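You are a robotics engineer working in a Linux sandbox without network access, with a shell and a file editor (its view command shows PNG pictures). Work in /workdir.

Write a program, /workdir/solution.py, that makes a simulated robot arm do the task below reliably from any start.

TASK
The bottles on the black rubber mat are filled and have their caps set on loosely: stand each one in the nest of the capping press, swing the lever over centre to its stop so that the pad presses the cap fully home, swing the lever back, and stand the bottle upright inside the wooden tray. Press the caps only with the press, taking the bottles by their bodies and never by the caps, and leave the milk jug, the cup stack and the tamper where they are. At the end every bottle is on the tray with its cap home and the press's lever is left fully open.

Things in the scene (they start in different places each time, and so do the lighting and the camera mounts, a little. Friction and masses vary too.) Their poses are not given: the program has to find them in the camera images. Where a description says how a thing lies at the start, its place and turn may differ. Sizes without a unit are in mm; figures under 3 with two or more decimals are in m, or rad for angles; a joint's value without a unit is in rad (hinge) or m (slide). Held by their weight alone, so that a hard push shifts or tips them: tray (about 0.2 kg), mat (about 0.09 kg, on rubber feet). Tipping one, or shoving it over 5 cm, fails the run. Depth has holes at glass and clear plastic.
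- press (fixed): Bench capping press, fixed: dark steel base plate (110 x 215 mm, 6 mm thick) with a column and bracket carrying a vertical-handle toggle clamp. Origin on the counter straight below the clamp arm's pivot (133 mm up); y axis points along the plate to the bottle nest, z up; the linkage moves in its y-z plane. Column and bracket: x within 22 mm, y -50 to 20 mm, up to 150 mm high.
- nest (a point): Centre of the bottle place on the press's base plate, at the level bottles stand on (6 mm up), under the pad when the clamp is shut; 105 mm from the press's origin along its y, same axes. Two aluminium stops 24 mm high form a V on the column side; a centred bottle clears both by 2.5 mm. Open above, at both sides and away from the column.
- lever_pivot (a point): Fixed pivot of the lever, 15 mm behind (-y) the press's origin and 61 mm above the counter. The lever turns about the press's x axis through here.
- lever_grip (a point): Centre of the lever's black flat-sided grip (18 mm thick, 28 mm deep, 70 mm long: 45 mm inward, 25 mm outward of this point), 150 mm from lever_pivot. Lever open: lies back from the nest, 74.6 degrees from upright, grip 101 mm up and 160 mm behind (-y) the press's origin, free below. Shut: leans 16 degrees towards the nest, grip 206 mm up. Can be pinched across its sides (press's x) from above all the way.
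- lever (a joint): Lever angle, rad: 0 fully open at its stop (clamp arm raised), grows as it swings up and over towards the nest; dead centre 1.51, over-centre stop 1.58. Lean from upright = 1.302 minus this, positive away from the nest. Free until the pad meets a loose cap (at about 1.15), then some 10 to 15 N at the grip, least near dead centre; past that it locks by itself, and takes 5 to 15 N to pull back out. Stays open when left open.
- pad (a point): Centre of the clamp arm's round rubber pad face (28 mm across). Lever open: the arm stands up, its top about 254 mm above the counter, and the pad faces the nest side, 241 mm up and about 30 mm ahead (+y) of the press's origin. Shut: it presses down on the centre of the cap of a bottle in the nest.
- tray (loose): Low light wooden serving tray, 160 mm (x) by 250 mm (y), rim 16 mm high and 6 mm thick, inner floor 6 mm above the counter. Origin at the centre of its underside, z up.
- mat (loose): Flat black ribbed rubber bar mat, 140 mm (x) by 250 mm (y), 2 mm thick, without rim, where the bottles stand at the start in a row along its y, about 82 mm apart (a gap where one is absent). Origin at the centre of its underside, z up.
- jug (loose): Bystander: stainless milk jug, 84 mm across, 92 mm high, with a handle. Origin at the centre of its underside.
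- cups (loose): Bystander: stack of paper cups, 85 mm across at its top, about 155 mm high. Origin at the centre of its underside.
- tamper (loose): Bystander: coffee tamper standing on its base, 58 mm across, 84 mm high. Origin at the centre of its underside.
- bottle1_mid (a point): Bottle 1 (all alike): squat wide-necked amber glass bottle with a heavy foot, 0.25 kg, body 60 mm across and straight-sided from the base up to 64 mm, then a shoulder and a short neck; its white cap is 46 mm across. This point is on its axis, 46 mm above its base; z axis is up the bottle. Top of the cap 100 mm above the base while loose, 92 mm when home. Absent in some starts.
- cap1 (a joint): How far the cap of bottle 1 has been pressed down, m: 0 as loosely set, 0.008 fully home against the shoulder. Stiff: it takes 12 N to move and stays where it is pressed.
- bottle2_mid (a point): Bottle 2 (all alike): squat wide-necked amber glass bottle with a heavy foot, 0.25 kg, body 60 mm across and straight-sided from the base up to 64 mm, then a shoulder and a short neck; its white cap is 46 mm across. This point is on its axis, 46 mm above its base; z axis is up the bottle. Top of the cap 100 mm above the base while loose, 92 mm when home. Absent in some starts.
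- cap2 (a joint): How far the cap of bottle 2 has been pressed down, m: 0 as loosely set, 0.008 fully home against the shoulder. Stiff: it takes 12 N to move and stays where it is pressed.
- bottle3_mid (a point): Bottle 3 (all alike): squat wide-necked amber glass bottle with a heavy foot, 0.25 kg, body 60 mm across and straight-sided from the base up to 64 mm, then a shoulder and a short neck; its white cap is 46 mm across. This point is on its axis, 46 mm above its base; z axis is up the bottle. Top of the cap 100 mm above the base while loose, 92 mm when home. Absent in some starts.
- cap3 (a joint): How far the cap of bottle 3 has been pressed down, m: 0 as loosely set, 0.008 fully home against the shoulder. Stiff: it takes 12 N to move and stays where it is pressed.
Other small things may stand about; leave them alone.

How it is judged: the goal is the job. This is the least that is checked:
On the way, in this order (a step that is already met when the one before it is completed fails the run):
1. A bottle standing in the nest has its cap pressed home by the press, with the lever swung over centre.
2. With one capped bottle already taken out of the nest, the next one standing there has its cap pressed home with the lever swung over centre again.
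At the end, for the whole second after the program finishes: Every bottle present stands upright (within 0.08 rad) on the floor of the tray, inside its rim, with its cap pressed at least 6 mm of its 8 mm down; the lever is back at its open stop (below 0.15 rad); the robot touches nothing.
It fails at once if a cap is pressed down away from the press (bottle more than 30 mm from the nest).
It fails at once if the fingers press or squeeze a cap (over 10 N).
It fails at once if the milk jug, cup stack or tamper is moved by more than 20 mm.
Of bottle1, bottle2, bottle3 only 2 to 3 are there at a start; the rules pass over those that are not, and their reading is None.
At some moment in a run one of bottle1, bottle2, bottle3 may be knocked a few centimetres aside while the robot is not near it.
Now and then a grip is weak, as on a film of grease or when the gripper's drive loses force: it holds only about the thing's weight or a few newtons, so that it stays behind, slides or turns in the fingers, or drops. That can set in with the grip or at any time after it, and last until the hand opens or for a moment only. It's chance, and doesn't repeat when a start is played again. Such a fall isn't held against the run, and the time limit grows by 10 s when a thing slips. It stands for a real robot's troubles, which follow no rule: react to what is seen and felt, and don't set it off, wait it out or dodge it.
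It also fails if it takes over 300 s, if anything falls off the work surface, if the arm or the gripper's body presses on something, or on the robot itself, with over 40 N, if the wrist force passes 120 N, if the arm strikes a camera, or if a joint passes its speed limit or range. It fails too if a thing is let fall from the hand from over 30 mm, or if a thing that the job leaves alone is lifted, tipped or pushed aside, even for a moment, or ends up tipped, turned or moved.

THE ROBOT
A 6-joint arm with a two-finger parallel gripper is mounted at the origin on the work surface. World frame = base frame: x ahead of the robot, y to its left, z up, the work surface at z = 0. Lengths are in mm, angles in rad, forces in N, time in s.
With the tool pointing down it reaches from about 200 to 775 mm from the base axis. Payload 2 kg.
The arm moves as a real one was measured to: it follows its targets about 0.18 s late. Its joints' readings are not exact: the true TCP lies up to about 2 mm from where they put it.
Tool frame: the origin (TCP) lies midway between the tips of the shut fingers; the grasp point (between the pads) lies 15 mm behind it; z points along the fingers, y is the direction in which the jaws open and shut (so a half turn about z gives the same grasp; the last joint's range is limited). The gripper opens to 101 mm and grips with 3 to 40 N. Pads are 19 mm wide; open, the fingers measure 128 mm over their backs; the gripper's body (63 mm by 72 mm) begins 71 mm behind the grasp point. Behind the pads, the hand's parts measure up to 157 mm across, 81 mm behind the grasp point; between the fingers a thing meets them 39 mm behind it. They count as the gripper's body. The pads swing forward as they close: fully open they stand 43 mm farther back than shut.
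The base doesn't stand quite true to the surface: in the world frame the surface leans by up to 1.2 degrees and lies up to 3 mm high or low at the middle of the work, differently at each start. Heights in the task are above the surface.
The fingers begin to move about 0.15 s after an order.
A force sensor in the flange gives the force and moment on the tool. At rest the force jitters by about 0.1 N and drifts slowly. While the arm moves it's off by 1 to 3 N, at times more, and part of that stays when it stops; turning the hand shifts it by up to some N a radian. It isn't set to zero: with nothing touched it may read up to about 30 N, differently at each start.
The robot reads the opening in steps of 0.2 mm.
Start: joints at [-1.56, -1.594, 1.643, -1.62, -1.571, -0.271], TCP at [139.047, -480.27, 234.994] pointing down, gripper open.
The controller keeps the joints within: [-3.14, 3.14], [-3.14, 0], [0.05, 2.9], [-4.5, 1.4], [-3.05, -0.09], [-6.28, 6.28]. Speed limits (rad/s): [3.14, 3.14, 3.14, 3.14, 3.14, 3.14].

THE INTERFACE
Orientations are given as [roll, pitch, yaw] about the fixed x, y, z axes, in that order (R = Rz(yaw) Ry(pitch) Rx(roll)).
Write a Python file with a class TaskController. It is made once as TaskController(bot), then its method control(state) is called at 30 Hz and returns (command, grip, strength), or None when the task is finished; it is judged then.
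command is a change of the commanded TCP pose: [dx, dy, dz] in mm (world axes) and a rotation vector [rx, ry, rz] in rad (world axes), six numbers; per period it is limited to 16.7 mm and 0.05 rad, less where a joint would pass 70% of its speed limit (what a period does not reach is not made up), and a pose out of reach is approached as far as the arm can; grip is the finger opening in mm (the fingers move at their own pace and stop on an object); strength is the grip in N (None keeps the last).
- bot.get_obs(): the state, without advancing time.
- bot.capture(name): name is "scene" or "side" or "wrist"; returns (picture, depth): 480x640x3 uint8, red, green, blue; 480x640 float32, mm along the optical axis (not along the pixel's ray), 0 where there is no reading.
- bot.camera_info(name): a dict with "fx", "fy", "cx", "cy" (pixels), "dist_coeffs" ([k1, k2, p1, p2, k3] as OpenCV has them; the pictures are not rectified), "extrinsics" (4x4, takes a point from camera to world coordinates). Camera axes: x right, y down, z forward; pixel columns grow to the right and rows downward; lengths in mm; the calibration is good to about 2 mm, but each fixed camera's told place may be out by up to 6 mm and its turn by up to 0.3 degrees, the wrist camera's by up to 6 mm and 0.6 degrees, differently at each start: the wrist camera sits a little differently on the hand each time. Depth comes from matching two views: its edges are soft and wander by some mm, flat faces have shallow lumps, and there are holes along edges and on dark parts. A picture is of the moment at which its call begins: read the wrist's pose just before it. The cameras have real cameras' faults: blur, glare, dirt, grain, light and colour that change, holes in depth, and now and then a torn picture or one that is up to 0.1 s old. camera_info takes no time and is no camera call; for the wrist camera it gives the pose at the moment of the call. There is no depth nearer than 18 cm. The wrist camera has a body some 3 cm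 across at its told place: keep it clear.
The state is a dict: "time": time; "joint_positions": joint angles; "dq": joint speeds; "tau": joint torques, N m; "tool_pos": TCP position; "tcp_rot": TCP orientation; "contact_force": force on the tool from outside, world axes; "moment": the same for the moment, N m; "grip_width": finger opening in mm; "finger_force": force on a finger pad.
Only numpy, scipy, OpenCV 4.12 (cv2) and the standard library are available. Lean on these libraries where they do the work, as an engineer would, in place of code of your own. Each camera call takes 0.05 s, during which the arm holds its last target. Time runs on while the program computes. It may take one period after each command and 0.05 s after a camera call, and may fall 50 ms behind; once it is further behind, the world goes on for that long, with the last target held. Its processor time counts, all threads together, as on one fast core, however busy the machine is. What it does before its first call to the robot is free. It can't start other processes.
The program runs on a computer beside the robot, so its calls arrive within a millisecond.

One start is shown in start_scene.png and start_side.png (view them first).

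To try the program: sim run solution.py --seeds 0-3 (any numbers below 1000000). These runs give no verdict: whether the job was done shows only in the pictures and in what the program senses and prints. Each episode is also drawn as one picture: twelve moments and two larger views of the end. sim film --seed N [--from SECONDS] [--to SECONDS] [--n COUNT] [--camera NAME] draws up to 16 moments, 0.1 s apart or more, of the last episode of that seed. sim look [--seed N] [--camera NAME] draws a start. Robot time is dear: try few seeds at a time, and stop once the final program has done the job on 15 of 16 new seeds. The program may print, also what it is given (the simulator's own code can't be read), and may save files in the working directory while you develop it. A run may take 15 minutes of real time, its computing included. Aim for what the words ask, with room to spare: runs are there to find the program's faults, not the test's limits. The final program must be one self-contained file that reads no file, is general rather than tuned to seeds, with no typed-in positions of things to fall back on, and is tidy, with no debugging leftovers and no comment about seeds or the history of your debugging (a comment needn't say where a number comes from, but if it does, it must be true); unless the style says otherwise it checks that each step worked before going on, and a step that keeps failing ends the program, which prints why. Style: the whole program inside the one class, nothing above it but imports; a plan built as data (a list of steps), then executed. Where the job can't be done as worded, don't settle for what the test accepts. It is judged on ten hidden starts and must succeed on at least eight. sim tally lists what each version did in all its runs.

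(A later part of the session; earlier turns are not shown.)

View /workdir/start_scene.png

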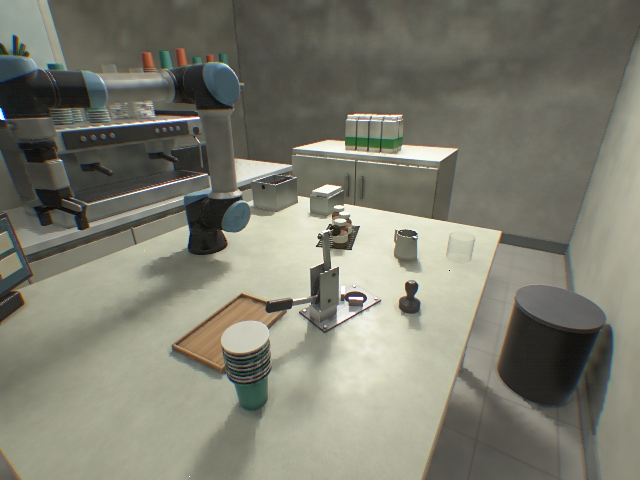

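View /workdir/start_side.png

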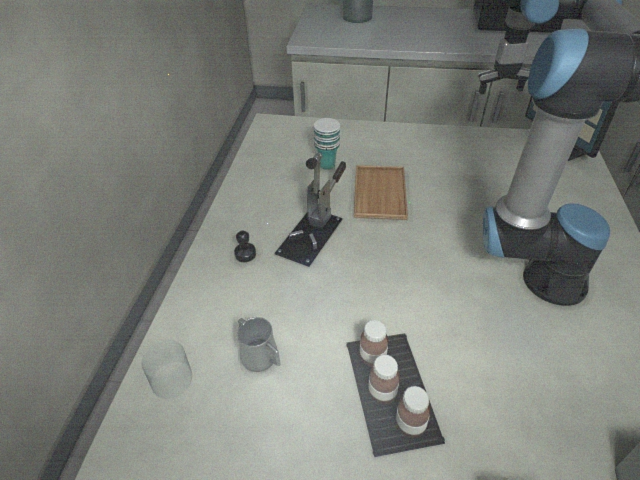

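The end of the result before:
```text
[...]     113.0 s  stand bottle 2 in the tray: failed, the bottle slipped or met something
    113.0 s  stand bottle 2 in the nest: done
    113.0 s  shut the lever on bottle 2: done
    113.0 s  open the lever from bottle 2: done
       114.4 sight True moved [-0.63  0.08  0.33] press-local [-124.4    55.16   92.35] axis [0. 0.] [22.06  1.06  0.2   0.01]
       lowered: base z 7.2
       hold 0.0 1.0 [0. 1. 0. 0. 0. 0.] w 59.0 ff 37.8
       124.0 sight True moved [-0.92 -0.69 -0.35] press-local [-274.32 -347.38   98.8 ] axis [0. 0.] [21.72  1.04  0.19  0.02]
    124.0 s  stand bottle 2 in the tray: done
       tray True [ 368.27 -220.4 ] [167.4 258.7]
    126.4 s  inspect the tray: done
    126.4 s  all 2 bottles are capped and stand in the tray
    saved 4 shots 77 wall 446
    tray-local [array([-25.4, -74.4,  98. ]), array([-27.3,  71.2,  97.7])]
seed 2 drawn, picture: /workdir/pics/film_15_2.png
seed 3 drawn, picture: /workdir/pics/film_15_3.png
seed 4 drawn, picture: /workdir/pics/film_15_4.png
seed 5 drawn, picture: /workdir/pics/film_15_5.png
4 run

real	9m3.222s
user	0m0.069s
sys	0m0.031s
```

```bash
cd /workdir; python3 - <<'E'
from rl import *
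from scipy.spatial.transform import Rotation as Ro
for k in (4,5,6,2):
    R=rl(k);S=[x['st'] for x in R['shots'] if x['tag']=='' and x['st']['finger_force']==0]
    Rs=np.array([Ro.from_euler('xyz',s['tcp_rot']).as_matrix() for s in S]);F=np.array([s['contact_force'] for s in S])
    A=np.concatenate([Rs,np.tile(np.eye(3),(len(S),1,1))],2).reshape(-1,6);x=np.linalg.lstsq(A,F.ravel(),rcond=None)[0];print(k,x,np.std(A@x-F.ravel()),abs(A@x-F.ravel()).max())
R=rl(4);T=R['trace']
for C in carries(R):
    for x in C: s=x['st'];Rm=Ro.from_euler('xyz',s['tcp_rot']).as_matrix();print(round(s['time'],2),s['tool_pos'],s['contact_force'],Rm.T@s['contact_force'])
    print()
for a,b in ((22.5,24.5),(56,58)):
    m=(T[:,0]>a)&(T[:,0]<b);print(T[m][::2][:,[0,1,2,3,7,8,9,10,11]])
E
```

View /workdir/pics/film_15_5.png

```text
4 [ -4.06   0.33  -8.74   3.71 -17.21 -11.33] 0.35869976524117725 1.1209429491231102
5 [ 1.93  5.32 -3.04 -8.36  2.36 -7.13] 0.3638407639352417 0.84320264936827
6 [  2.06  -2.    -1.41  -2.77  -2.93 -17.4 ] 0.40142035874236404 1.0124912436488103
2 [  7.08  -2.64  -5.44  -2.8   -4.34 -10.22] 0.41725540045394227 0.9919738173530067
21.26 [435.94 317.39  33.25] [  1.39 -28.93  -5.27] [-21.43   8.86 -18.14]
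22.01 [435.62 317.12  42.51] [  2.06 -26.58 -12.37] [-25.41   8.95 -11.74]
23.52 [562.78 294.93  46.19] [ -3.11 -24.21 -11.93] [-22.44  12.69  -8.56]

30.74 [597.86 259.03  31.59] [ -5.67 -16.72  -7.02] [-10.35  15.89   1.14]
31.59 [597.41 260.61  46.91] [ -5.84 -18.3  -12.21] [-12.91  18.46   3.25]

54.84 [626.17 188.71  33.43] [ -6.75 -17.57  -5.67] [-8.45 17.66 -1.71]
55.62 [625.84 188.52  45.56] [ -5.58 -17.59 -11.68] [-12.3   17.79   3.08]
57.88 [504.97 171.38  40.55] [ -1.88 -23.23 -12.7 ] [-20.84  15.48  -5.56]

68.83 [502.93 158.39  30.58] [ -1.59 -26.92  -5.63] [-19.51  12.13 -15.21]
69.55 [502.55 158.21  39.52] [ -0.51 -26.31 -12.92] [-24.47  12.85  -9.76]
70.6 [477.66  53.88  37.79] [ -0.08 -24.77 -11.82] [-22.66  12.45  -9.21]
71.12 [423.99  -3.18  41.86] [ -0.44 -24.53 -12.12] [-22.87  12.02  -9.01]
71.47 [407.83 -48.05  49.29] [ -0.82 -24.71 -11.1 ] [-22.3   11.77  -9.95]
71.82 [406.85 -98.55  49.08] [ -0.61 -26.41 -10.4 ] [-22.61  12.78 -11.46]

80.68 [483.65 343.67  32.07] [ -7.44 -18.3   -4.96] [-8.33 18.38 -2.7 ]
81.43 [483.39 343.51  42.64] [ -5.8  -16.82 -11.18] [-12.06  17.01   2.6 ]
82.45 [568.51 289.25  46.46] [ -6.55 -18.1  -11.56] [-12.82  18.3    2.26]

105.7 [626.06 188.8   33.35] [ -6.66 -18.36  -6.49] [-9.01 18.47 -1.12]
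106.48 [625.75 188.59  45.6 ] [ -5.08 -16.94 -11.65] [-11.95  17.13   3.45]
108.73 [504.99 171.06  40.64] [ -2.76 -24.76 -12.02] [-21.39  15.94  -7.32]

116.39 [494.72 142.41  28.63] [  1.63 -26.55  -3.75] [-18.76   8.48 -17.26]
117.14 [494.34 142.16  39.32] [  1.39 -26.73 -11.55] [-24.98   8.34 -12.51]
118.16 [496.4   36.24  37.87] [  2.56 -28.11 -11.66] [-25.71   9.83 -13.23]
119.01 [541.39 -89.76  35.74] [  1.63 -25.2  -12.81] [-24.99   8.18 -10.53]
119.59 [ 526.83 -174.87   39.72] [  2.49 -24.95 -10.82] [-23.14   8.93 -11.41]
119.94 [ 491.84 -210.9    46.19] [  4.25 -25.31 -13.12] [-24.85  10.74  -9.89]
120.29 [ 447.34 -233.46   46.4 ] [  1.85 -26.48 -12.58] [-25.54   8.72 -11.58]

[[ 22.52 455.49 306.58  42.7    0.62 -27.93 -12.49  59.04  37.5 ]
 [ 22.59 465.16 304.13  42.74   0.9  -27.44 -11.85  59.04  37.5 ]
 [ 22.66 475.58 302.6   42.87   1.42 -26.23 -12.01  59.04  37.5 ]
 [ 22.73 486.43 301.67  43.26   1.6  -25.55 -11.29  59.04  37.51]
 [ 22.79 497.45 301.15  44.11   2.25 -26.16 -11.84  59.04  37.51]
 [ 22.86 508.17 300.78  45.19   1.88 -26.43 -12.75  59.04  37.51]
 [ 22.93 517.9  300.48  46.14   1.17 -26.7  -12.25  59.04  37.49]
 [ 22.99 526.1  300.22  46.72   1.91 -25.33 -12.71  59.04  37.49]
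 [ 23.06 532.68 299.96  46.89   1.93 -26.   -13.46  59.04  37.5 ]
 [ 23.12 538.23 299.63  46.94   0.   -26.53 -12.21  59.04  37.5 ]
 [ 23.19 542.97 299.24  46.86  -0.53 -24.38 -12.05  59.04  37.5 ]
 [ 23.26 547.23 298.75  46.75  -2.16 -25.42 -11.77  59.04  37.5 ]
 [ 23.32 551.22 298.11  46.62  -1.77 -25.54 -12.36  59.04  37.51]
 [ 23.39 555.08 297.32  46.49  -0.69 -25.71 -10.73  59.04  37.51]
 [ 23.46 558.91 296.28  46.35  -1.71 -24.43 -12.04  59.04  37.51]
 [ 23.52 562.78 294.93  46.19  -3.11 -24.21 -11.93  59.04  37.52]
 [ 23.64 569.02 292.2   46.15  -4.08 -24.93 -12.23  59.04  37.52]
 [ 23.71 572.23 290.4   46.25  -4.95 -24.15 -13.28  59.04  37.52]
 [ 23.77 575.85 287.98  46.15  -3.99 -23.07 -12.68  59.04  37.52]
 [ 23.84 579.83 285.    46.    -3.57 -23.42 -13.39  59.04  37.52]
 [ 23.91 583.93 281.53  45.8   -4.26 -21.8  -11.63  59.04  37.52]
 [ 23.98 588.16 277.64  45.67  -4.86 -22.98 -11.94  59.04  37.52]
 [ 24.04 592.43 273.42  45.59  -4.99 -22.26 -10.36  59.04  37.52]
 [ 24.11 596.66 268.92  45.52  -4.64 -23.12 -11.45  59.04  37.52]
 [ 24.18 600.75 264.36  45.53  -4.62 -20.94 -10.61  59.04  37.52]
 [ 24.24 603.26 261.62  45.78  -5.28 -19.85 -12.31  59.04  37.52]
 [ 24.31 603.95 260.82  45.73  -4.79 -20.44 -12.    59.04  37.52]
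 [ 24.38 603.56 261.18  45.48  -5.19 -20.67 -12.29  59.04  37.53]
 [ 24.44 602.44 262.33  45.12  -4.52 -20.05 -13.1   59.04  37.53]]
[[ 56.01 625.04 195.19  45.98  -4.88 -18.63 -11.96  58.88  39.84]
 [ 56.08 624.1  202.29  46.07  -4.18 -18.51 -11.48  58.88  39.84]
 [ 56.14 622.49 211.22  46.22  -5.71 -18.82 -11.84  58.88  39.84]
 [ 56.21 619.66 220.85  46.4   -5.42 -16.83 -10.68  58.88  39.85]
 [ 56.27 615.03 230.01  46.59  -3.75 -17.4  -12.02  58.88  39.85]
 [ 56.34 608.31 237.58  46.77  -4.5  -17.88 -11.96  58.88  39.85]
 [ 56.41 599.85 242.66  46.91  -5.51 -17.19 -12.37  58.88  39.84]
 [ 56.48 590.35 244.81  46.97  -5.36 -15.75 -11.52  58.88  39.84]
 [ 56.54 580.76 243.94  46.86  -5.7  -17.06 -11.79  58.88  39.83]
 [ 56.61 571.81 241.1   46.5   -5.65 -15.88 -11.07  58.88  39.83]
 [ 56.67 564.09 237.28  46.02  -5.86 -16.5  -11.32  58.88  39.83]
 [ 56.74 557.68 233.44  45.56  -4.59 -16.91 -10.66  58.88  39.83]
 [ 56.81 552.34 230.01  45.22  -4.28 -19.17 -11.33  58.88  39.83]
 [ 56.88 547.73 227.03  44.97  -4.44 -19.4  -10.47  58.88  39.83]
 [ 56.94 543.58 224.4   44.79  -4.42 -18.83 -12.49  58.88  39.83]
 [ 57.01 539.68 222.    44.6   -3.57 -18.93 -11.73  58.88  39.82]
 [ 57.08 535.94 219.71  44.47  -4.39 -19.56 -13.6   58.88  39.82]
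 [ 57.14 532.31 217.5   44.35  -4.23 -21.1  -13.17  58.88  39.82]
 [ 57.21 528.76 215.32  44.28  -3.86 -21.42 -11.49  58.88  39.82]
 [ 57.27 525.36 213.15  44.28  -3.7  -20.74 -12.15  58.88  39.83]
 [ 57.34 522.11 210.92  44.32  -4.63 -21.57 -12.04  58.88  39.83]
 [ 57.41 519.02 208.61  44.39  -3.57 -22.24 -12.16  58.88  39.83]
 [ 57.48 516.09 206.1   44.41  -2.94 -23.08 -11.87  58.88  39.83]
 [ 57.54 513.41 203.24  44.34  -3.47 -22.28 -11.41  58.88  39.83]
 [ 57.61 510.82 199.78  43.98  -2.55 -23.08 -11.72  58.88  39.83]
 [ 57.67 508.6  195.17  43.36  -2.4  -22.25 -11.73  58.88  39.83]
 [ 57.74 506.85 188.89  42.47  -4.02 -22.73 -10.69  58.88  39.83]
 [ 57.81 505.66 180.83  41.46  -2.68 -23.38 -12.3   58.88  39.83]
 [ 57.88 504.97 171.38  40.55  -1.88 -23.23 -12.7   58.88  39.83]
 [ 57.99 504.51 154.67  39.68  -1.76 -25.05 -11.6   58.88  39.82]]
```

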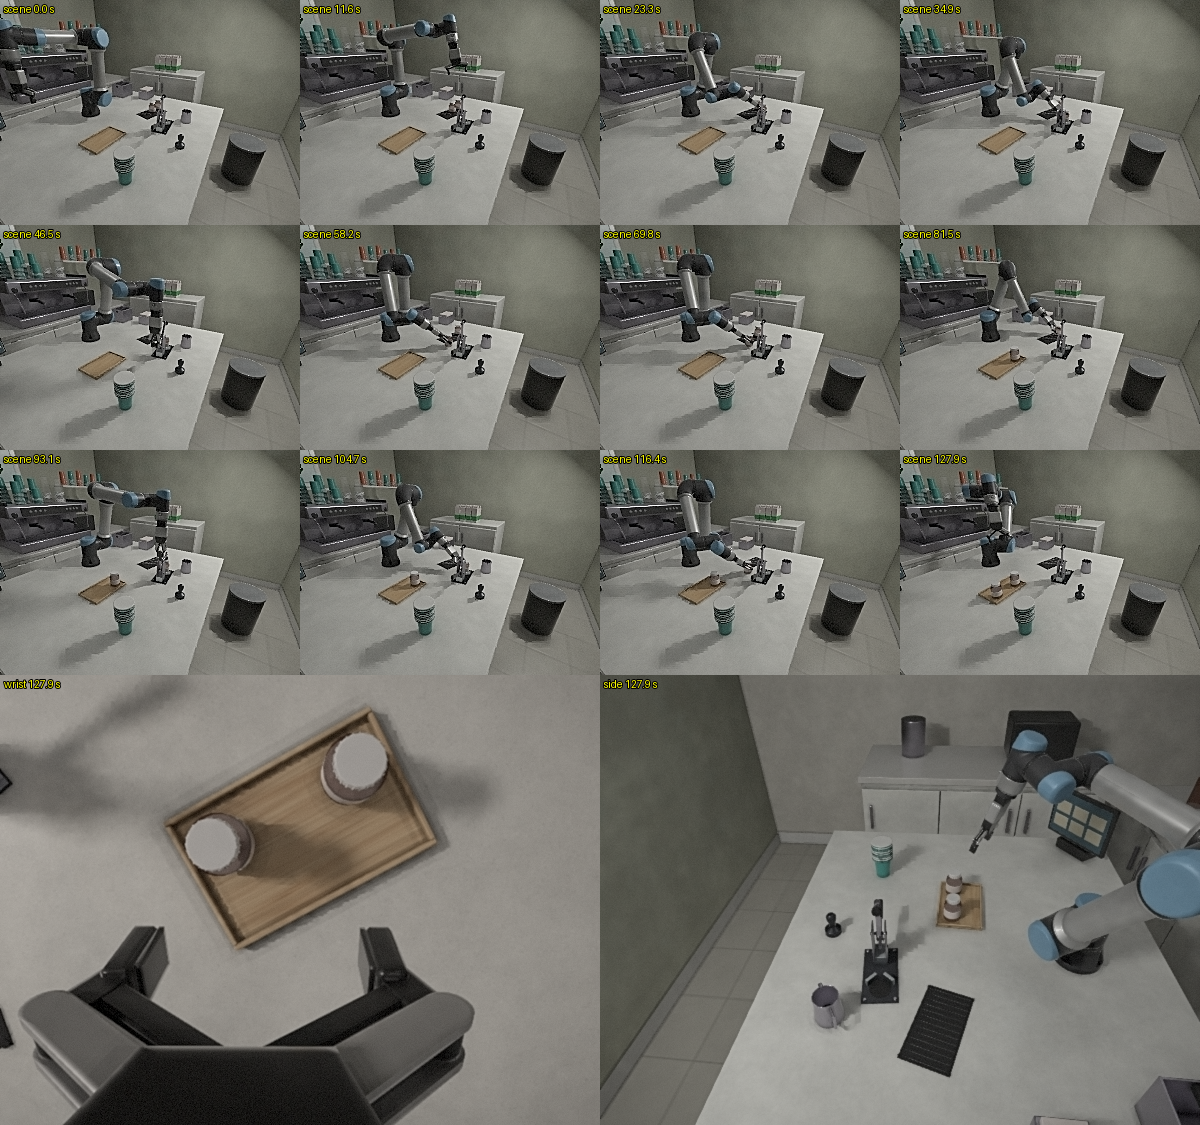

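```bash
cd /workdir; python3 - <<'E'
from ed import Ed
import re
e=Ed()
e.s=re.sub(r'\n *self\.(log|caplog|holdlog)\.append\(.*','',e.s)
e.s=re.sub(r'\n *self\.(callog|traylog|leverlog) = .*','',e.s)
e.fn("look_at",'''
    def look_at(self, spot, heading, tilt, distance):
        """Takes a wrist picture of a spot, from the clear pose nearest to the one asked for."""
        for flatter, turn, more in itertools.product((1, 0.7, 0.4), (0, -0.4, 0.4, -0.8, 0.8, -1.2, 1.2), (0, 70)):
            pose = self.hand_pose(np.zeros(3), heading + turn, flatter * tilt)
            pose[:3, 3] = spot - self.apply(pose @ self.mount, (distance + more) * np.array([0, -0.15, 1]))
            if self.clearance(self.inverse(self.counter @ pose)) > 30:
                yield from self.travel(pose)
                return self.capture("wrist")
        raise self.Failed("there is no clear pose to look from")
''')
e.rep("flatter, turn, more in","share, turn, more in");e.rep("flatter * tilt","share * tilt")
e.fn("force_guard",'''
    def force(self):
        """The force reading, without the part of its offset that turns with the hand."""
        return self.state["contact_force"] - self.measured_pose()[:3, :3] @ self.turning_offset

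    def force_guard(self, limit):
        """A check that tells when the force on the tool has changed by more than the limit."""
        tare = self.force()
        return lambda: np.linalg.norm(self.force() - tare) > limit
''')
e.rep("""        self.calibrate(self.views[2:])
""","""        self.calibrate(self.views)
        design = np.vstack([np.c_[view.hand[:3, :3], np.eye(3)] for view in self.views])
        forces = np.concatenate([view.force for view in self.views])
        self.turning_offset = np.linalg.lstsq(design, forces, rcond=None)[0][:3]
""")
e.rep('''several sides, which fixes the press and calibrates the wrist camera."""''','''several sides, which also calibrates the wrist camera and the force sensor."""''')
e.rep("""        self.depth_scale = 1.0
""","""        self.depth_scale = 1.0
        self.turning_offset = np.zeros(3)                           # of the force sensor, in the tool frame
""")
e.rep("""        return SimpleNamespace(name=name, info=info, points=self.rays[name][keep] * depth[keep][:, None],
                               grey=cv2.cvtColor(picture, cv2.COLOR_RGB2GRAY).astype(np.float32), floor=None)""","""        return SimpleNamespace(name=name, info=info, hand=self.measured_pose(), force=self.state["contact_force"],
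                               grey=cv2.cvtColor(picture, cv2.COLOR_RGB2GRAY).astype(np.float32),
                               points=self.rays[name][keep] * depth[keep][:, None])""")
e.rep('''self.views = [self.capture("side"), self.capture("scene")]''','''self.views, self.fixed_views = [], [self.capture("side"), self.capture("scene")]''')
e.rep("self.views, self.bottles = [], []","self.views, self.fixed_views, self.bottles = [], [], []")
e.s=e.s.replace("self.views[2:]","self.views").replace("self.views[:2]","self.fixed_views")
e.rep("self.TRAY_SIZE / 2 - self.BOTTLE_RADIUS - 6)","self.TRAY_SIZE / 2 - self.BOTTLE_RADIUS)")
e.rep("        self.opening = 50\n","        self.opening = self.LEVER_OPENING\n")
e.rep("self.set_fingers(50, 20)","self.set_fingers(self.LEVER_OPENING, 20)")
e.rep("    LEVER_LENGTH, LEVER_LEAN = 150, 1.302\n","    LEVER_LENGTH, LEVER_LEAN, LEVER_OPENING = 150, 1.302, 40\n")
e.save()
E
cat -n solution.py | sed -n 1,480p
```

```text
     1	import itertools
     2	from types import SimpleNamespace
     3	
     4	import cv2
     5	import numpy as np
     6	from scipy import ndimage, optimize, sparse
     7	from scipy.sparse import csgraph
     8	from scipy.spatial.transform import Rotation
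     9	
    10	
    11	class TaskController:
    12	    """Caps every bottle in the toggle press and stands it in the tray.
    13	
    14	    The job is a list of steps (make_plan) that execute() works through; every step checks its own
    15	    result. Whatever takes time is a generator that yields one command per control period.
    16	
    17	    Units are mm, rad, N and s. Positions are in the counter frame: the world frame, levelled to the
    18	    measured work surface. A hand orientation is a heading (the way the fingers point in plan view;
    19	    the wrist camera is on that side) and a tilt from straight down.
    20	    """
    21	
    22	    class Failed(Exception):
    23	        """A step did not work; the message says why."""
    24	
    25	    class Bottle:
    26	        def __init__(self, top, axis):
    27	            self.top, self.axis = top, axis     # centre of the cap's top, and the direction up the bottle
    28	            self.capped = False
    29	            self.loose_top = None               # height of the cap in the nest before it was pressed
    30	            self.watched = True                 # off after a false alarm from the fixed cameras
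    31	
    32	    RATE = 30
    33	    ATTEMPTS = 5
    34	    TIME_LIMIT = 295
    35	
    36	    # Arm: Denavit-Hartenberg rows (d, a, alpha), flange to TCP, and the joint ranges that are used.
    37	    DH = ((162.5, 0, np.pi / 2), (0, -425.0, 0), (0, -392.2, 0),
    38	          (133.3, 0, np.pi / 2), (99.7, 0, -np.pi / 2), (99.6, 0, 0))
    39	    TOOL = np.array([[0, 1, 0, 0], [-1, 0, 0, 0], [0, 0, 1, 233.5], [0, 0, 0, 1]])
    40	    JOINT_LOW = np.array([-2.5, -3.0, 0.35, -4.3, -2.8, -6.1])
    41	    JOINT_HIGH = np.array([2.5, -0.1, 2.65, 1.2, -0.35, 6.1])
    42	    # Spheres (x, y, z, radius) in the tool frame: four finger parts a side, body, wrist and camera.
    43	    HAND = np.array([(0, s * y, z, r) for y, z, r in ((42, -22, 13), (46, -42, 13), (53, -66, 16), (34, -86, 18))
    44	                     for s in (-1, 1)]
    45	                    + [(0, 0, -z, 36) for z in (118, 145, 175, 205)]
    46	                    + [(0, 0, -245, 42), (0, 0, -290, 45), (50, 8, -190, 25), (97, 16, -173, 30)], float)
    47	
    48	    # Bottles are gripped with a tilted hand: from straight above the pads do not get down to the body.
    49	    BOTTLE_RADIUS, CAP_RADIUS, CAP_SKIRT, CAP_LOOSE, CAP_HOME = 30, 23, 13, 100, 92
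    50	    GRIP_HEIGHT, GRIP_TILT = 45, np.radians(50)
    51	    PAD_BEHIND_TCP = 26       # at a bottle's width
    52	    BOTTLE_OPENING = 82
    53	    BOTTLE_CLOSING = 50       # wider than a cap, so that the fingers can never squeeze one
    54	    STAND_OFF = 90            # back along the fingers, far enough to get depth on the cap
    55	    CARRY_GAP = 9             # bottles travel just clear of what is below, so that a slip leaves them standing
    56	
    57	    # Press, in its own frame. Boxes are (x, y, length, width, turn, top).
    58	    PLATE_HALF_WIDTH, PLATE_BACK, PLATE_FRONT, PLATE_TOP = 55, -60, 155, 6
    59	    NEST = np.array([0, 105, 6])
    60	    PRESS_BOXES = ((0, -15, 54, 76, 0, 155), (0, 4, 32, 60, 0, 256), (0, -120, 20, 140, 0, 122),
    61	                   (26, 79, 40, 9, np.pi / 4, 30), (-26, 79, 40, 9, -np.pi / 4, 30))
    62	    LEVER_PIVOT = np.array([0, -15, 61])
    63	    LEVER_LENGTH, LEVER_LEAN, LEVER_OPENING = 150, 1.302, 40
    64	    LEVER_OPEN, PAD_MEETS_CAP, LEVER_STOP = 0.08, 1.15, 1.58     # lever angles; below the first it counts as open
    65	
    66	    TRAY_SIZE, TRAY_FLOOR, TRAY_RIM = np.array([160, 250]), 6, 16
    67	
    68	    # Extent and cell size of the obstacle map.
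    69	    MAP_LOW, MAP_HIGH, MAP_CELL = np.array([0, -750, 0]), np.array([1000, 750, 320]), 5
    70	
    71	    def __init__(self, bot):
    72	        self.bot = bot
    73	        self.rays = {name: self.pixel_rays(bot.camera_info(name)) for name in ("wrist", "side", "scene")}
    74	        self.state = bot.get_obs()
    75	        self.target = self.measured_pose()
    76	        self.joints = self.inverse(self.target)
    77	        self.mount = np.linalg.inv(self.target) @ bot.camera_info("wrist")["extrinsics"]
    78	        self.opening, self.strength = 101, 20
    79	        self.counter = np.eye(4)                                    # counter frame to world
    80	        self.camera_fix = {name: np.eye(4) for name in self.rays}   # corrections of the told camera poses
    81	        self.depth_scale = 1.0
    82	        self.turning_offset = np.zeros(3)                           # of the force sensor, in the tool frame
    83	        self.views, self.fixed_views, self.bottles = [], [], []
    84	        self.lever = SimpleNamespace(angle=0.0, held=False, play=None, tare=None)
    85	        self.press = self.tray = self.distances = self.current = None
    86	        self.script = self.execute()
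    87	
    88	    def control(self, state):
    89	        self.state = state
    90	        command = next(self.script, None)
    91	        return None if command is None else (command, self.opening, self.strength)
    92	
    93	    # ------------------------------------------------------------------ plan
    94	
    95	    def make_plan(self):
    96	        """Steps as (name, action, how many steps to go back if it fails), for what is known so far."""
    97	        plan = [("survey the counter", self.survey, 0),
    98	                ("locate the press", self.locate_press, 1),
    99	                ("locate the tray", self.locate_tray, 0),
   100	                ("locate the bottles", self.locate_bottles, 0)]
   101	        for number in range(1, len(self.bottles) + 1):
   102	            plan += [(f"stand bottle {number} in the nest", self.load_nest, 0),
   103	                     (f"shut the lever on bottle {number}", self.shut_lever, 1),
   104	                     (f"open the lever from bottle {number}", self.open_lever, 0),
   105	                     (f"stand bottle {number} in the tray", self.unload_nest, 3)]
   106	        return plan + [("inspect the tray", self.inspect_tray, 0)]
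   107	
   108	    def execute(self):
   109	        failures, index, failed = {}, 0, False
   110	        while index < len(plan := self.make_plan()):
   111	            name, action, back = plan[index]
   112	            try:
   113	                if failed:
   114	                    yield from self.release_lever()
   115	                yield from action()
   116	            except self.Failed as reason:
   117	                failures[name] = failures.get(name, 0) + 1
   118	                self.say(f"{name}: failed, {reason}")
   119	                if failures[name] >= self.ATTEMPTS or self.state["time"] > self.TIME_LIMIT:
   120	                    self.say(f"giving up: could not {name}, because {reason}")
   121	                    return
   122	                index, failed = index - back, True
   123	            else:
   124	                self.say(f"{name}: done")
   125	                index, failed = index + 1, False
   126	        self.say(f"all {len(self.bottles)} bottles are capped and stand in the tray")
   127	
   128	    def say(self, message):
   129	        print(f"{self.state['time']:5.1f} s  {message}")
   130	
   131	    def require(self, condition, reason):
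   132	        if not condition:
   133	            raise self.Failed(reason)
   134	
   135	    # ------------------------------------------------------------------ steps: finding things
   136	
   137	    def survey(self):
   138	        """Sweeps the wrist camera over the counter, levels the frame and finds the press roughly."""
   139	        self.views, self.fixed_views = [], [self.capture("side"), self.capture("scene")]
   140	        for bearing in (-0.75, -0.25, 0.25, 0.75):
   141	            spot = 500 * np.array([np.cos(bearing), np.sin(bearing), 0])
   142	            self.views.append((yield from self.look_at(spot, bearing, 0.25, 660)))
   143	        self.press = self.rough_press(self.views)
   144	        self.map_obstacles()
   145	
   146	    def locate_press(self):
   147	        """Views the base plate from several sides, which also calibrates the wrist camera and the force sensor."""
   148	        spot = self.apply(self.press, [0, 50, 30])
   149	        for turn, tilt in ((1.57, 0.3), (0, 0.85), (-1.57, 0.3)):
   150	            self.views.append((yield from self.look_at(spot, self.heading_of(self.press) + turn, tilt, 480)))
   151	        self.calibrate(self.views)
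   152	        design = np.vstack([np.c_[view.hand[:3, :3], np.eye(3)] for view in self.views])
   153	        forces = np.concatenate([view.force for view in self.views])
   154	        self.turning_offset = np.linalg.lstsq(design, forces, rcond=None)[0][:3]
   155	
   156	    def locate_tray(self):
   157	        self.tray = None
   158	        rough, _ = self.find_tray(self.views)
   159	        self.views.append((yield from self.look_over(rough[:3, 3])))
   160	        self.require(self.update_tray(self.views[-1]), "nothing of the tray's size is in sight")
   161	
   162	    def locate_bottles(self):
   163	        seen = [self.find_caps(view) for view in self.views]
   164	        self.require(any(seen), "no bottle is in sight")
   165	        spot = np.mean([cap.top for cap in max(seen, key=len)], axis=0)
   166	        view = yield from self.look_at(spot, self.bearing(spot), 0.3, 420)
   167	        self.views.append(view)
   168	        caps = self.find_caps(view)
   169	        self.require(max(2, *map(len, seen)) <= len(caps) <= 3, f"{len(caps)} caps are in sight")
   170	        self.bottles = [self.Bottle(cap.top, cap.axis) for cap in caps]
   171	        for view in self.fixed_views:
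   172	            self.align_fixed_camera(view)
   173	        self.map_obstacles()
   174	
   175	    # ------------------------------------------------------------------ steps: the work
   176	
   177	    def load_nest(self):
   178	        if self.current and self.current.capped:
   179	            return
   180	        yield from self.watch_bottles(self.bottles)
   181	        self.current = bottle = self.current or min((b for b in self.bottles if not b.capped), key=self.pick_cost)
   182	        if not self.in_nest(bottle):
   183	            yield from self.open_lever()
   184	            yield from self.transfer(bottle, [self.apply(self.press, self.NEST + [0, 1.5, 0])], self.lead_from_nest())
   185	        self.require(self.in_nest(bottle), "the bottle does not stand in the middle of the nest")
   186	
   187	    def shut_lever(self):
   188	        if self.current.capped:
   189	            return
   190	        yield from self.take_lever()
   191	        self.require(not self.displaced_bottles([self.current]), "the bottle has left the nest")
   192	        for goal, speed in ((self.PAD_MEETS_CAP - 0.05, 1.2), (self.LEVER_STOP - 0.02, 0.6)):
   193	            if self.lever.angle < goal:
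   194	                yield from self.swing(goal, speed)
   195	        self.require((yield from self.seat(self.LEVER_STOP + 0.2, 20)), "the over-centre stop was not felt")
   196	        self.current.capped = True
   197	        self.current.loose_top = self.current.top[2]
   198	        self.current.top = self.current.top - [0, 0, self.CAP_LOOSE - self.CAP_HOME]
   199	
   200	    def open_lever(self):
   201	        if self.lever.angle < self.LEVER_OPEN:
   202	            return
   203	        yield from self.take_lever()
   204	        for goal, speed in ((self.PAD_MEETS_CAP, 0.7), (0.06, 1.2)):
   205	            if self.lever.angle > goal:
   206	                yield from self.swing(goal, speed)
   207	        yield from self.seat(-0.15, 9)
   208	        yield from self.release_lever()
   209	        self.require(self.lever.angle < self.LEVER_OPEN, f"the lever is seen at {self.lever.angle:.2f} rad")
   210	
   211	    def unload_nest(self):
   212	        yield from self.put_in_tray(self.current)
   213	        self.current = None
   214	
   215	    def put_in_tray(self, bottle):
   216	        yield from self.watch_bottles(self.bottles)
   217	        yield from self.transfer(bottle, self.rank_places(bottle))
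   218	        self.require(self.in_tray(bottle), "the bottle does not stand in the tray")
   219	
   220	    def inspect_tray(self):
   221	        view = yield from self.look_over(self.tray[:3, 3])
   222	        self.update_tray(view)
   223	        seen = self.update_bottles(view)
   224	        for bottle in self.bottles:
   225	            if bottle not in seen:
   226	                yield from self.search(bottle)
   227	            if not self.in_tray(bottle):
   228	                yield from self.put_in_tray(bottle)
   229	
   230	    # ------------------------------------------------------------------ handling bottles
   231	
   232	    def transfer(self, bottle, spots, lead=None):
   233	        """Picks a bottle up, stands it on the first of the spots that it can be carried to and looks at it.
   234	
   235	        If a lead is given, the bottle comes in straight from the spot plus that lead.
   236	        """
   237	        route = yield from self.line_up(bottle, spots, lead)
   238	        if bottle.capped and self.in_nest(bottle) and bottle.top[2] > bottle.loose_top - 5:
   239	            bottle.capped = False
   240	            raise self.Failed("the cap is not home")
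   241	        try:
   242	            yield from self.pick(bottle, route[0, 3])
   243	            yield from self.carry(bottle, route)
   244	        except self.Failed:
   245	            yield from self.let_go(bottle)
   246	            raise
   247	        yield from self.let_go(bottle)
   248	
   249	    def line_up(self, bottle, spots, lead):
   250	        """Plans the carry and brings the open hand in front of the bottle. Returns the route."""
   251	        for _ in range(3):
   252	            planned = np.array([other.top for other in self.bottles])
   253	            routes = (self.plan_carry(bottle, spot, lead) for spot in spots)
   254	            route = next((route for route in routes if route is not None), None)
   255	            self.require(route is not None, "there is no clear way to carry the bottle")
   256	            self.opening = self.BOTTLE_OPENING
   257	            ready = self.grip_pose(self.grip_point(bottle), route[0, 3], self.STAND_OFF)
   258	            yield from self.travel(ready, turn_ahead=route[:, 3] - route[0, 3])
   259	            if not (yield from self.sight(bottle)):
   260	                yield from self.search(bottle)
   261	            elif not (yield from self.watch_bottles([other for other in self.bottles if other is not bottle])):
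   262	                if np.linalg.norm((planned - [other.top for other in self.bottles])[:, :2], axis=1).max() < 8:
   263	                    return route
   264	        raise self.Failed("the bottles are not where they were seen")
   265	
   266	    def pick(self, bottle, heading):
   267	        point = self.grip_point(bottle)
   268	        lean = np.eye(4)    # a leaning bottle is gripped with the hand leaning alike, so the lift rights it
   269	        lean[:3, :3] = Rotation.from_rotvec(np.cross([0, 0, 1], bottle.axis)).as_matrix()
   270	        poses = [self.shift(point) @ lean @ self.grip_pose(np.zeros(3), heading, back)
   271	                 for back in np.linspace(self.STAND_OFF - 15, 0, 8)]
   272	        self.require((yield from self.glide(poses, 120, self.force_guard(12))), "the hand met something")
   273	        width = yield from self.set_fingers(self.BOTTLE_CLOSING, 35)
   274	        self.require(abs(width - 2 * self.BOTTLE_RADIUS) < 4, f"the fingers closed to {width:.0f} mm")
   275	        bottle.watched = True
   276	
   277	    def carry(self, bottle, route):
   278	        """Follows the route (rows of x, y, height of the bottle's base, heading), watching the hold."""
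   279	        start = self.pad_centre()
   280	        route = route.copy()
   281	        route[:, :2] += np.outer(np.linspace(1, 0, len(route)), start[:2] - route[0, :2])
   282	        poses = self.grip_pose(route[:, :3] + [0, 0, self.GRIP_HEIGHT], route[:, 3])
   283	        slipped, pushed = self.hold_guard(bottle), self.force_guard(20)
   284	        carried = (yield from self.glide(poses[:1], 60, pushed)) and not slipped(look=True)
   285	        if carried:
   286	            pushed = self.force_guard(15)
   287	            carried = yield from self.glide(poses, 170, lambda: slipped() or pushed(), turn=0.9)
   288	        yield from self.lower(bottle, 40 if carried else 15)
   289	        self.require(carried, "the bottle slipped or met something")
   290	
   291	    def lower(self, bottle, speed):
   292	        """Lowers the held bottle until it is felt to stand."""
   293	        floor = self.floor_at(self.pad_centre())
   294	        touched = self.force_guard(5)
   295	        for gap, pace in ((3, speed), (-4, 10)):
   296	            pose = self.commanded_pose()
   297	            pose[2, 3] -= max(0, self.pad_centre()[2] - (floor + self.GRIP_HEIGHT + gap))
   298	            if not (yield from self.glide([pose], pace, touched, settle=0)):
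   299	                break
   300	        yield from self.halt()
   301	        bottle.top = self.pad_centre() + [0, 0, self.cap_height(bottle) - self.GRIP_HEIGHT]
   302	
   303	    def let_go(self, bottle):
   304	        """Opens the hand, backs away along the fingers and sees where the bottle stands."""
   305	        yield from self.set_fingers(self.BOTTLE_OPENING, 20)
   306	        yield from self.glide([self.commanded_pose() @ self.shift([0, 0, -self.STAND_OFF])], 220, settle=0.4)
   307	        if not (yield from self.sight(bottle)):
   308	            yield from self.search(bottle)
   309	
   310	    def hold_guard(self, bottle):
   311	        """A check that tells when the hold on a bottle has weakened or the bottle has moved in the fingers.
   312	
   313	        It feels the fingers all the time and looks at the cap with the wrist camera at intervals along the
   314	        way; these are short near the tray, which a low-hanging bottle would shove.
   315	        """
   316	        outline = self.track_outline(self.cap_outline(bottle), range(-12, 13, 2), (-0.03, 0, 0.03))
   317	        looked_at = self.pad_centre()
   318	
   319	        def shifted():
   320	            down = np.mean(self.track_outline(outline, (-2, 0, 2), (-0.08, -0.04, 0)) - outline, axis=(0, 1))[1]
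   321	            return not -12 < down < 7    # pixels; sliding down by 5 mm makes about 7
   322	
   323	        def slipped(look=False):
   324	            nonlocal looked_at
   325	            if self.state["grip_width"] < 2 * self.BOTTLE_RADIUS - 4 or self.state["finger_force"] < 10:
   326	                return True
   327	            here = self.pad_centre()
   328	            if not look and np.linalg.norm(here - looked_at) < (45 if self.to_tray(here) < 55 else 130):
   329	                return False
   330	            looked_at = here
   331	            return shifted() and shifted()    # one picture may be torn
   332	        return slipped
   333	
   334	    def cap_height(self, bottle):
   335	        return self.CAP_HOME if bottle.capped else self.CAP_LOOSE
   336	
   337	    def grip_point(self, bottle):
   338	        return bottle.top - bottle.axis * (self.cap_height(bottle) - self.GRIP_HEIGHT)
   339	
   340	    def grip_pose(self, point, heading, back=0):
   341	        return self.hand_pose(point, heading, self.GRIP_TILT) @ self.shift([0, 0, self.PAD_BEHIND_TCP - back])
   342	
   343	    def pad_centre(self):
   344	        return self.apply(self.commanded_pose(), [0, 0, -self.PAD_BEHIND_TCP])
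   345	
   346	    @staticmethod
   347	    def offset(bottle, spot):
   348	        return np.linalg.norm(bottle.top[:2] - spot[:2])
   349	
   350	    @staticmethod
   351	    def upright(bottle):
   352	        return bottle.axis[2] > 0.999
   353	
   354	    def in_nest(self, bottle):
   355	        return self.offset(bottle, self.apply(self.press, self.NEST)) < 6 and self.upright(bottle)
   356	
   357	    def lead_from_nest(self):
   358	        """The straight move that takes a bottle out of the V, by its open side."""
   359	        return 30 * self.press[:2, 1]
   360	
   361	    def in_tray(self, bottle):
   362	        local = self.apply(np.linalg.inv(self.tray), bottle.top)
   363	        inside = np.all(np.abs(local[:2]) < self.TRAY_SIZE / 2 - self.BOTTLE_RADIUS)
   364	        return inside and self.upright(bottle) and abs(local[2] - self.TRAY_FLOOR - self.CAP_HOME) < 4
   365	
   366	    # ------------------------------------------------------------------ working the lever
   367	
   368	    def lever_pose(self, angle, play=(0, 0)):
   369	        """Hand pose that pinches the lever's grip from above; play is (sideways, outward) of its centre."""
   370	        point = self.LEVER_PIVOT + [play[0], 0, 0] + (self.LEVER_LENGTH + play[1]) * self.lever_axes(angle)[1]
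   371	        heading = self.heading_of(self.press) - np.pi / 2
   372	        return self.hand_pose(self.apply(self.press, point), heading, 0) @ self.shift([0, 0, 16])
   373	
   374	    def lever_axes(self, angle):
   375	        """Rows: sideways, outward and shutting direction at the grip, in the press's frame."""
   376	        lean = self.LEVER_LEAN - angle
   377	        return np.array([[1, 0, 0], [0, -np.sin(lean), np.cos(lean)], [0, np.cos(lean), np.sin(lean)]])
   378	
   379	    def take_lever(self):
   380	        """Pinches the lever's grip, yielding sideways so that the fingers centre on it."""
   381	        lever = self.lever
   382	        if lever.held:
   383	            return
   384	        self.opening = self.LEVER_OPENING
   385	        pose = self.lever_pose(lever.angle)
   386	        hover = pose @ self.shift([0, 0, -70])
   387	        if lever.angle < self.LEVER_OPEN:
   388	            yield from self.travel(hover, settle=0.1)
   389	        else:   # the obstacle map shows the press open, so come from straight above it
   390	            yield from self.travel(self.above_lever())
   391	            yield from self.glide([hover], 200)
   392	        lever.held = True
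   393	        self.require((yield from self.glide([pose], 130, self.force_guard(12))), "the hand met something")
   394	        lever.play, lever.tare = np.zeros(2), self.state["contact_force"].copy()
   395	        self.opening, self.strength = 0, 35
   396	        for _ in range(18):
   397	            yield from self.lever_step(0)
   398	        self.require(self.holds_lever(), "the fingers missed the lever")
   399	
   400	    def above_lever(self):
   401	        """A hand pose clear of the press, from which the lever is in view at any angle."""
   402	        return self.hand_pose(self.apply(self.press, [0, -90, 330]), self.heading_of(self.press) - np.pi / 2, 0)
   403	
   404	    def holds_lever(self):
   405	        return 15 < self.state["grip_width"] < 22
   406	
   407	    def lever_step(self, turn):
   408	        """One period on the lever's arc, yielding to sideways and radial forces. Returns the resistance."""
   409	        lever = self.lever
   410	        to_press = (self.counter @ self.press)[:3, :3].T
   411	        force = self.lever_axes(lever.angle) @ to_press @ (self.state["contact_force"] - lever.tare)
   412	        excess = force[:2] - np.clip(force[:2], -3, 3)
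   413	        lever.play = np.clip(lever.play + np.clip(0.15 * excess, -6, 6) / self.RATE, -12, 12)
   414	        lever.angle += turn
   415	        yield self.command(self.solve(self.lever_pose(lever.angle, lever.play)))
   416	        return -force[2]
   417	
   418	    def swing(self, goal, speed):
   419	        """Swings the lever smoothly to the goal angle."""
   420	        sweep = goal - self.lever.angle
   421	        count = max(2, int(1.5 * abs(sweep) / speed * self.RATE))
   422	        for turn in sweep * np.diff(0.5 - 0.5 * np.cos(np.linspace(0, np.pi, count + 1))):
   423	            resistance = yield from self.lever_step(turn)
   424	            self.require(self.holds_lever(), "the lever slipped out of the fingers")
   425	            self.require(abs(resistance) < 45, "the lever jams")
   426	
   427	    def seat(self, limit, force):
   428	        """Creeps on towards the limit angle until the lever's stop is felt. Returns whether it was."""
   429	        sense = np.sign(limit - self.lever.angle)
   430	        while sense * (limit - self.lever.angle) > 0 and self.holds_lever():
   431	            if sense * (yield from self.lever_step(sense * 0.1 / self.RATE)) > force:
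   432	                return True
   433	        return False
   434	
   435	    def release_lever(self):
   436	        """Lets go of the lever, if the hand is at it, and sees at what angle it stays."""
   437	        if not self.lever.held:
   438	            return
   439	        self.lever.held = False
   440	        yield from self.halt()
   441	        yield from self.set_fingers(self.LEVER_OPENING, 20)
   442	        yield from self.glide([self.commanded_pose() @ self.shift([0, 0, -60])], 200, settle=0)
   443	        self.opening = self.BOTTLE_OPENING
   444	        yield from self.glide([self.above_lever()], 400, settle=0.35)
   445	        self.lever.angle = self.find_lever(self.capture("wrist"))
   446	
   447	    # ------------------------------------------------------------------ looking
   448	
   449	    @staticmethod
   450	    def camera_matrix(info):
   451	        return np.array([[info["fx"], 0, info["cx"]], [0, info["fy"], info["cy"]], [0, 0, 1]])
   452	
   453	    def pixel_rays(self, info):
   454	        pixels = np.dstack(np.meshgrid(np.arange(640.0), np.arange(480.0))).reshape(-1, 1, 2)
   455	        flat = cv2.undistortPoints(pixels, self.camera_matrix(info), np.asarray(info["dist_coeffs"]))
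   456	        return np.dstack([flat.reshape(480, 640, 2), np.ones((480, 640))]).astype(np.float32)
   457	
   458	    def capture(self, name):
   459	        """A grey picture and its depth points (camera frame), without those smeared along depth edges."""
   460	        info = self.bot.camera_info(name)
   461	        picture, depth = self.bot.capture(name)
   462	        depth = cv2.medianBlur(depth, 5 if name == "wrist" else 3)
   463	        square = np.ones((3, 3), np.uint8)
   464	        spread = cv2.dilate(depth, square) - cv2.erode(np.where(depth > 0, depth, np.float32(1e5)), square)
   465	        keep = (depth > 0) & (depth < 2000) & (spread < 0.03 * depth)
   466	        return SimpleNamespace(name=name, info=info, hand=self.measured_pose(), force=self.state["contact_force"],
   467	                               grey=cv2.cvtColor(picture, cv2.COLOR_RGB2GRAY).astype(np.float32),
   468	                               points=self.rays[name][keep] * depth[keep][:, None])
   469	
   470	    def camera_pose(self, view):
   471	        return np.linalg.inv(self.counter) @ view.info["extrinsics"] @ self.camera_fix[view.name]
   472	
   473	    def cloud(self, view, levelled=False):
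   474	        """The view's points; if levelled, their heights are above the counter as this view shows it."""
   475	        scale = self.depth_scale if view.name == "wrist" else 1.0
   476	        points = self.apply(self.camera_pose(view), view.points * scale)
   477	        if levelled:
   478	            plane, _ = self.counter_plane(points)
   479	            points[:, 2] -= points[:, :2] @ plane[:2] + plane[2]
   480	        return points
```

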